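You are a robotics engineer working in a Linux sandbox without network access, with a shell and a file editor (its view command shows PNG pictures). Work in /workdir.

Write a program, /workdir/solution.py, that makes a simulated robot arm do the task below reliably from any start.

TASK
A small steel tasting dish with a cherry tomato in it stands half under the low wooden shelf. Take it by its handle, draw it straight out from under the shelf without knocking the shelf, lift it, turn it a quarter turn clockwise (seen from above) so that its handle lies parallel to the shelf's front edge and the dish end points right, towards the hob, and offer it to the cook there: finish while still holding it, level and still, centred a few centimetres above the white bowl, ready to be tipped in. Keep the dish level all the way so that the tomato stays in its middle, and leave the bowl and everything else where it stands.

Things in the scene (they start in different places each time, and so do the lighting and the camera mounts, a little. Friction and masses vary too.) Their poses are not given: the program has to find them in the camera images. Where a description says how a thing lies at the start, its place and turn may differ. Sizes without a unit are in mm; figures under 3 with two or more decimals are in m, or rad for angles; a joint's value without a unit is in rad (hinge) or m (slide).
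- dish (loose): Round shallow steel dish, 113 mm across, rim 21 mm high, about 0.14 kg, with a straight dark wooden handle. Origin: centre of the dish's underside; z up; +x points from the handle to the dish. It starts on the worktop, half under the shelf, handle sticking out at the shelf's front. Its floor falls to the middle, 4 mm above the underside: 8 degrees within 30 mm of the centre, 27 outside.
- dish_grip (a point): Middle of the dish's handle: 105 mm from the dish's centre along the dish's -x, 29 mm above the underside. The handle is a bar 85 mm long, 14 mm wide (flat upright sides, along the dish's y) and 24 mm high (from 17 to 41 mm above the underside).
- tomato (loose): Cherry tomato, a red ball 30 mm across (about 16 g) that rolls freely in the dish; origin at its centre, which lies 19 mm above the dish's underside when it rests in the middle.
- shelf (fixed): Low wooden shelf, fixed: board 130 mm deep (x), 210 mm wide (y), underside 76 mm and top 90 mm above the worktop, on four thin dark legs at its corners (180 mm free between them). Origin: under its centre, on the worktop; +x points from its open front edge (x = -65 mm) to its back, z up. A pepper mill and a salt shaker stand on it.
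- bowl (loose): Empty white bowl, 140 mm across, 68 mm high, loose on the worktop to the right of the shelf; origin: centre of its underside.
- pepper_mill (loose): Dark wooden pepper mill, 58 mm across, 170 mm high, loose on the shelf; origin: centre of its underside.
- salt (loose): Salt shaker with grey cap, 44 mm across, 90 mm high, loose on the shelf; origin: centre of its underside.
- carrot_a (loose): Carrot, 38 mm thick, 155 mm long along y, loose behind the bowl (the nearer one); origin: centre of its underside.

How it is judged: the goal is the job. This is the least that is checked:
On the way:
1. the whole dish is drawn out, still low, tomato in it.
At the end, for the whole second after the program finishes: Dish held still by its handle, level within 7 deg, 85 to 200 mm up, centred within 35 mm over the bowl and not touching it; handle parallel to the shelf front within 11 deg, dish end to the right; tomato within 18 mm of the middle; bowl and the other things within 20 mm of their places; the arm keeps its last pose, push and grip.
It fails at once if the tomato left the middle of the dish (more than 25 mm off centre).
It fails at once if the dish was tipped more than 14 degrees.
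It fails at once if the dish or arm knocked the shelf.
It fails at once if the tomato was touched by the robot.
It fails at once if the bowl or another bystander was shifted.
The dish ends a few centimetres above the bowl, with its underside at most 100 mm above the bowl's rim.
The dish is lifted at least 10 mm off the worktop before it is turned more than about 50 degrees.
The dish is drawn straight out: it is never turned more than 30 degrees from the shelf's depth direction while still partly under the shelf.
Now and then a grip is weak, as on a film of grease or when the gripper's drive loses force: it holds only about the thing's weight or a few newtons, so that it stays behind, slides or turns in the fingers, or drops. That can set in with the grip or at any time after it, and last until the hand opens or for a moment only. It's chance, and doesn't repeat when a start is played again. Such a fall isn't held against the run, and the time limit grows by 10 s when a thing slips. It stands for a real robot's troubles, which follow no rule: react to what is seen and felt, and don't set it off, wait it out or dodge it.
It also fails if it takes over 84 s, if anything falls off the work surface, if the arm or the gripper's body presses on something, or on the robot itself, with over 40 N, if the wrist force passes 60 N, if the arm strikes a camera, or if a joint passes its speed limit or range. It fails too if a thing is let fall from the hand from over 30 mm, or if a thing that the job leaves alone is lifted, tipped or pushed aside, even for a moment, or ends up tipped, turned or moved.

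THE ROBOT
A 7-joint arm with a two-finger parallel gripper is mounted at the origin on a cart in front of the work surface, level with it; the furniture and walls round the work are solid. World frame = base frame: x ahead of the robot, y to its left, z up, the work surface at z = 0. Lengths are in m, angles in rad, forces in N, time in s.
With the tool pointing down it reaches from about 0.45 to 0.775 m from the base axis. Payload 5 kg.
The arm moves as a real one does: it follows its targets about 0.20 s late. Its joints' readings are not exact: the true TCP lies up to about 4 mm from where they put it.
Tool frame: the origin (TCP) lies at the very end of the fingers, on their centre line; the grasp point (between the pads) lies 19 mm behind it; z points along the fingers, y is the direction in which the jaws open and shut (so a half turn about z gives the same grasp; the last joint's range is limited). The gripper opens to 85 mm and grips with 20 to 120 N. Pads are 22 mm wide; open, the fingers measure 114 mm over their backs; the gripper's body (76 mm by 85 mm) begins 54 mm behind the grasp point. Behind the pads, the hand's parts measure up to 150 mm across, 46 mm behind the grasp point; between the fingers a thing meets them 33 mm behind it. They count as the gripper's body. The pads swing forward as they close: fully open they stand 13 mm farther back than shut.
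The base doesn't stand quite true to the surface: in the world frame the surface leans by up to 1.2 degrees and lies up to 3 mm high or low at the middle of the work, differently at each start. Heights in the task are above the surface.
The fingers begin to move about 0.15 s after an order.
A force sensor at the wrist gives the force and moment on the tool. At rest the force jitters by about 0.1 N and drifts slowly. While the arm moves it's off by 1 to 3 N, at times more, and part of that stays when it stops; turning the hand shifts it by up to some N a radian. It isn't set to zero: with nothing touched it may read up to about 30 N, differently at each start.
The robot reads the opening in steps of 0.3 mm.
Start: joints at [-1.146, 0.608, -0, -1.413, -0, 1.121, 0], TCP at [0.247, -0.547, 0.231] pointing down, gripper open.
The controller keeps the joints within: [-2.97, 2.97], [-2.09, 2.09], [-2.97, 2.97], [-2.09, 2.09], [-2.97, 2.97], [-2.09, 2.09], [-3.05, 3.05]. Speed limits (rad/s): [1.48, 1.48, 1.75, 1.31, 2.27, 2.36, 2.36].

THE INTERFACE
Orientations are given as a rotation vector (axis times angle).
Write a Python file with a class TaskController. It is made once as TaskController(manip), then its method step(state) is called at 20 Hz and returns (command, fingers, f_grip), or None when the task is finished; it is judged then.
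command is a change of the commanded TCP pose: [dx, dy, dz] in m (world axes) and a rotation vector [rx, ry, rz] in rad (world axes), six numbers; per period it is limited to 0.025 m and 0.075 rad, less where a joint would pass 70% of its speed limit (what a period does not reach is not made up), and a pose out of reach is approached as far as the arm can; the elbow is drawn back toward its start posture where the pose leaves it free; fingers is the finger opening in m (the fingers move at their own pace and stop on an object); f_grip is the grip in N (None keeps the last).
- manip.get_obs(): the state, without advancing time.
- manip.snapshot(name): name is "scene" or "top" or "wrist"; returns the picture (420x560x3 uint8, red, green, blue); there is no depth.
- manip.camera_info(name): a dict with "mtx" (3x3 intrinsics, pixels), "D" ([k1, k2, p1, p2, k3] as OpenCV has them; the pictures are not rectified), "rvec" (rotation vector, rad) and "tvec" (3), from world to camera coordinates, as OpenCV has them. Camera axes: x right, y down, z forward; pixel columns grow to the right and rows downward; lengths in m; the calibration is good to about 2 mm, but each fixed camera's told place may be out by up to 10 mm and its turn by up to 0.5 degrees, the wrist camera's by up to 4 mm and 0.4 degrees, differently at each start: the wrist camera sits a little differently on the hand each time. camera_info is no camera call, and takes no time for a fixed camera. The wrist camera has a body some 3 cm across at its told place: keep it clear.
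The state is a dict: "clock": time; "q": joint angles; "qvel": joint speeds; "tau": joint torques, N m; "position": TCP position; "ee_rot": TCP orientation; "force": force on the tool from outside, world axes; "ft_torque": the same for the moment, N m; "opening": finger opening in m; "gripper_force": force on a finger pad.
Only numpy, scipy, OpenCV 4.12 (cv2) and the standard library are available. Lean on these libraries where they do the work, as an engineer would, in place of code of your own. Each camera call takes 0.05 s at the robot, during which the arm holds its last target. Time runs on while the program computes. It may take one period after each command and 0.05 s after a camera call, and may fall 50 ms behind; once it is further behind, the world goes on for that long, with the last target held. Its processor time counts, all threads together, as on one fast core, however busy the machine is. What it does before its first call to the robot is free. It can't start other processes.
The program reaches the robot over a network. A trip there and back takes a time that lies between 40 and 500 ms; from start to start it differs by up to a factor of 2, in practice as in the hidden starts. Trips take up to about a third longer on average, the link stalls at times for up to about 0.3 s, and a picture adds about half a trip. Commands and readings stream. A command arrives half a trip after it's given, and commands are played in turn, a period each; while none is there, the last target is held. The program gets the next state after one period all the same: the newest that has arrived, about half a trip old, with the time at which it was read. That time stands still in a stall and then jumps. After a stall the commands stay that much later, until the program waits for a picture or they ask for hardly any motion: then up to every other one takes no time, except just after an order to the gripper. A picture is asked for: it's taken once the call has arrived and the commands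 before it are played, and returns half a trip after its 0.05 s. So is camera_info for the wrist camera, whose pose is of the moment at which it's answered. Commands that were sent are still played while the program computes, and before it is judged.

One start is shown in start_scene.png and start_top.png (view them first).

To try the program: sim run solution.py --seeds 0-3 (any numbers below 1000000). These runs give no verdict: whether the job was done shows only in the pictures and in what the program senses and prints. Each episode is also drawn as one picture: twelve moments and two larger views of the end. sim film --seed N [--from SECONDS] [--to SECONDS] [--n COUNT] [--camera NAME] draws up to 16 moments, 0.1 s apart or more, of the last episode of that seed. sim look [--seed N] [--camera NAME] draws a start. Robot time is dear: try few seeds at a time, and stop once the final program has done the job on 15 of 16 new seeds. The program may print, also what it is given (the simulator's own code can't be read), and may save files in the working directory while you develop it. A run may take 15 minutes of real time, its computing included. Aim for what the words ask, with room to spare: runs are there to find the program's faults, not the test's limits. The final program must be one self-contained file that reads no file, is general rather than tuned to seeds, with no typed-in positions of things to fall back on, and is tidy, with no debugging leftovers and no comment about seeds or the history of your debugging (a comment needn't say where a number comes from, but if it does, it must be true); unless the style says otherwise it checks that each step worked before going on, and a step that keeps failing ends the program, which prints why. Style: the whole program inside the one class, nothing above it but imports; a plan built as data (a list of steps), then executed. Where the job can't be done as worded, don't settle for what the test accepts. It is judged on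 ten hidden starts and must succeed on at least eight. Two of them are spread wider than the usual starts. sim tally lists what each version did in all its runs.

View /workdir/start_scene.png

View /workdir/start_top.png

```bash
cd /workdir; ls -la; sim --help; sim run --help; sim look --help; sim film --help; nproc; python3 -c "import cv2,scipy,numpy;print(cv2.__version__)"
```

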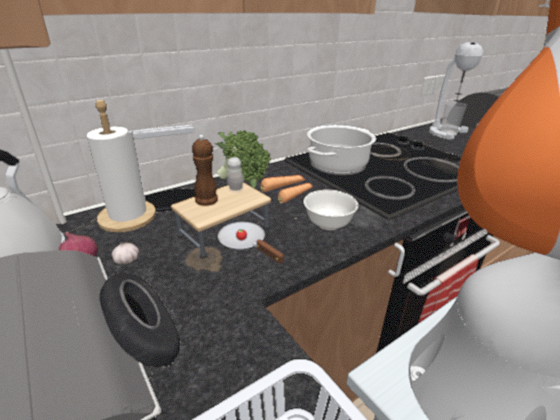

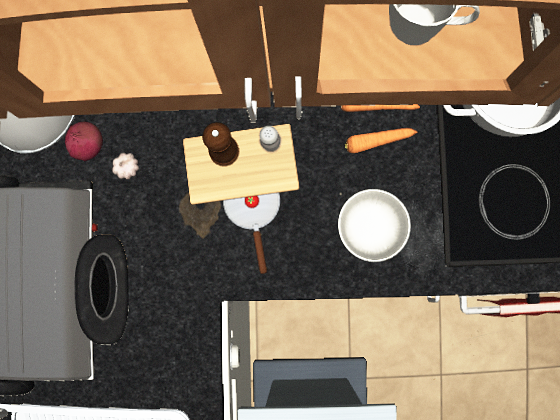

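```text
total 788
drwxr-xr-x  3 agent agent   4096 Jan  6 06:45 .
drwxr-xr-x 23 root  root    4096 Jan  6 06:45 ..
drwxr-xr-x  2 agent agent   4096 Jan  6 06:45 pics
-rw-r--r--  1 agent agent 390877 Jan  1  1970 start_scene.png
-rw-r--r--  1 agent agent 397741 Jan  1  1970 start_top.png
usage: sim [-h] {run,look,film,tally} ...

positional arguments:
  {run,look,film,tally}

options:
  -h, --help            show this help message and exit
usage: sim run [-h] [--seeds SEEDS] [--film] program

positional arguments:
  program

options:
  -h, --help     show this help message and exit
  --seeds SEEDS
  --film
usage: sim look [-h] [--seed SEED] [--camera CAMERA]

options:
  -h, --help       show this help message and exit
  --seed SEED
  --camera CAMERA
usage: sim film [-h] [--seed SEED] [--from START] [--to STOP] [--n N]
                [--camera CAMERA]

options:
  -h, --help       show this help message and exit
  --seed SEED
  --from START
  --to STOP
  --n N
  --camera CAMERA
4
4.12.0
```

```bash
cd /workdir; for s in 0 1 2 3 4 5 6 7; do sim look --seed $s --camera top; done; sim look --seed 0 --camera wrist; sim look --seed 0 --camera scene; ls pics
```

```text
picture: /workdir/pics/look_1.png
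picture: /workdir/pics/look_2.png
picture: /workdir/pics/look_3.png
picture: /workdir/pics/look_4.png
picture: /workdir/pics/look_5.png
picture: /workdir/pics/look_6.png
picture: /workdir/pics/look_7.png
picture: /workdir/pics/look_8.png
picture: /workdir/pics/look_9.png
picture: /workdir/pics/look_10.png
look_1.png
look_10.png
look_2.png
look_3.png
look_4.png
look_5.png
look_6.png
look_7.png
look_8.png
look_9.png
```

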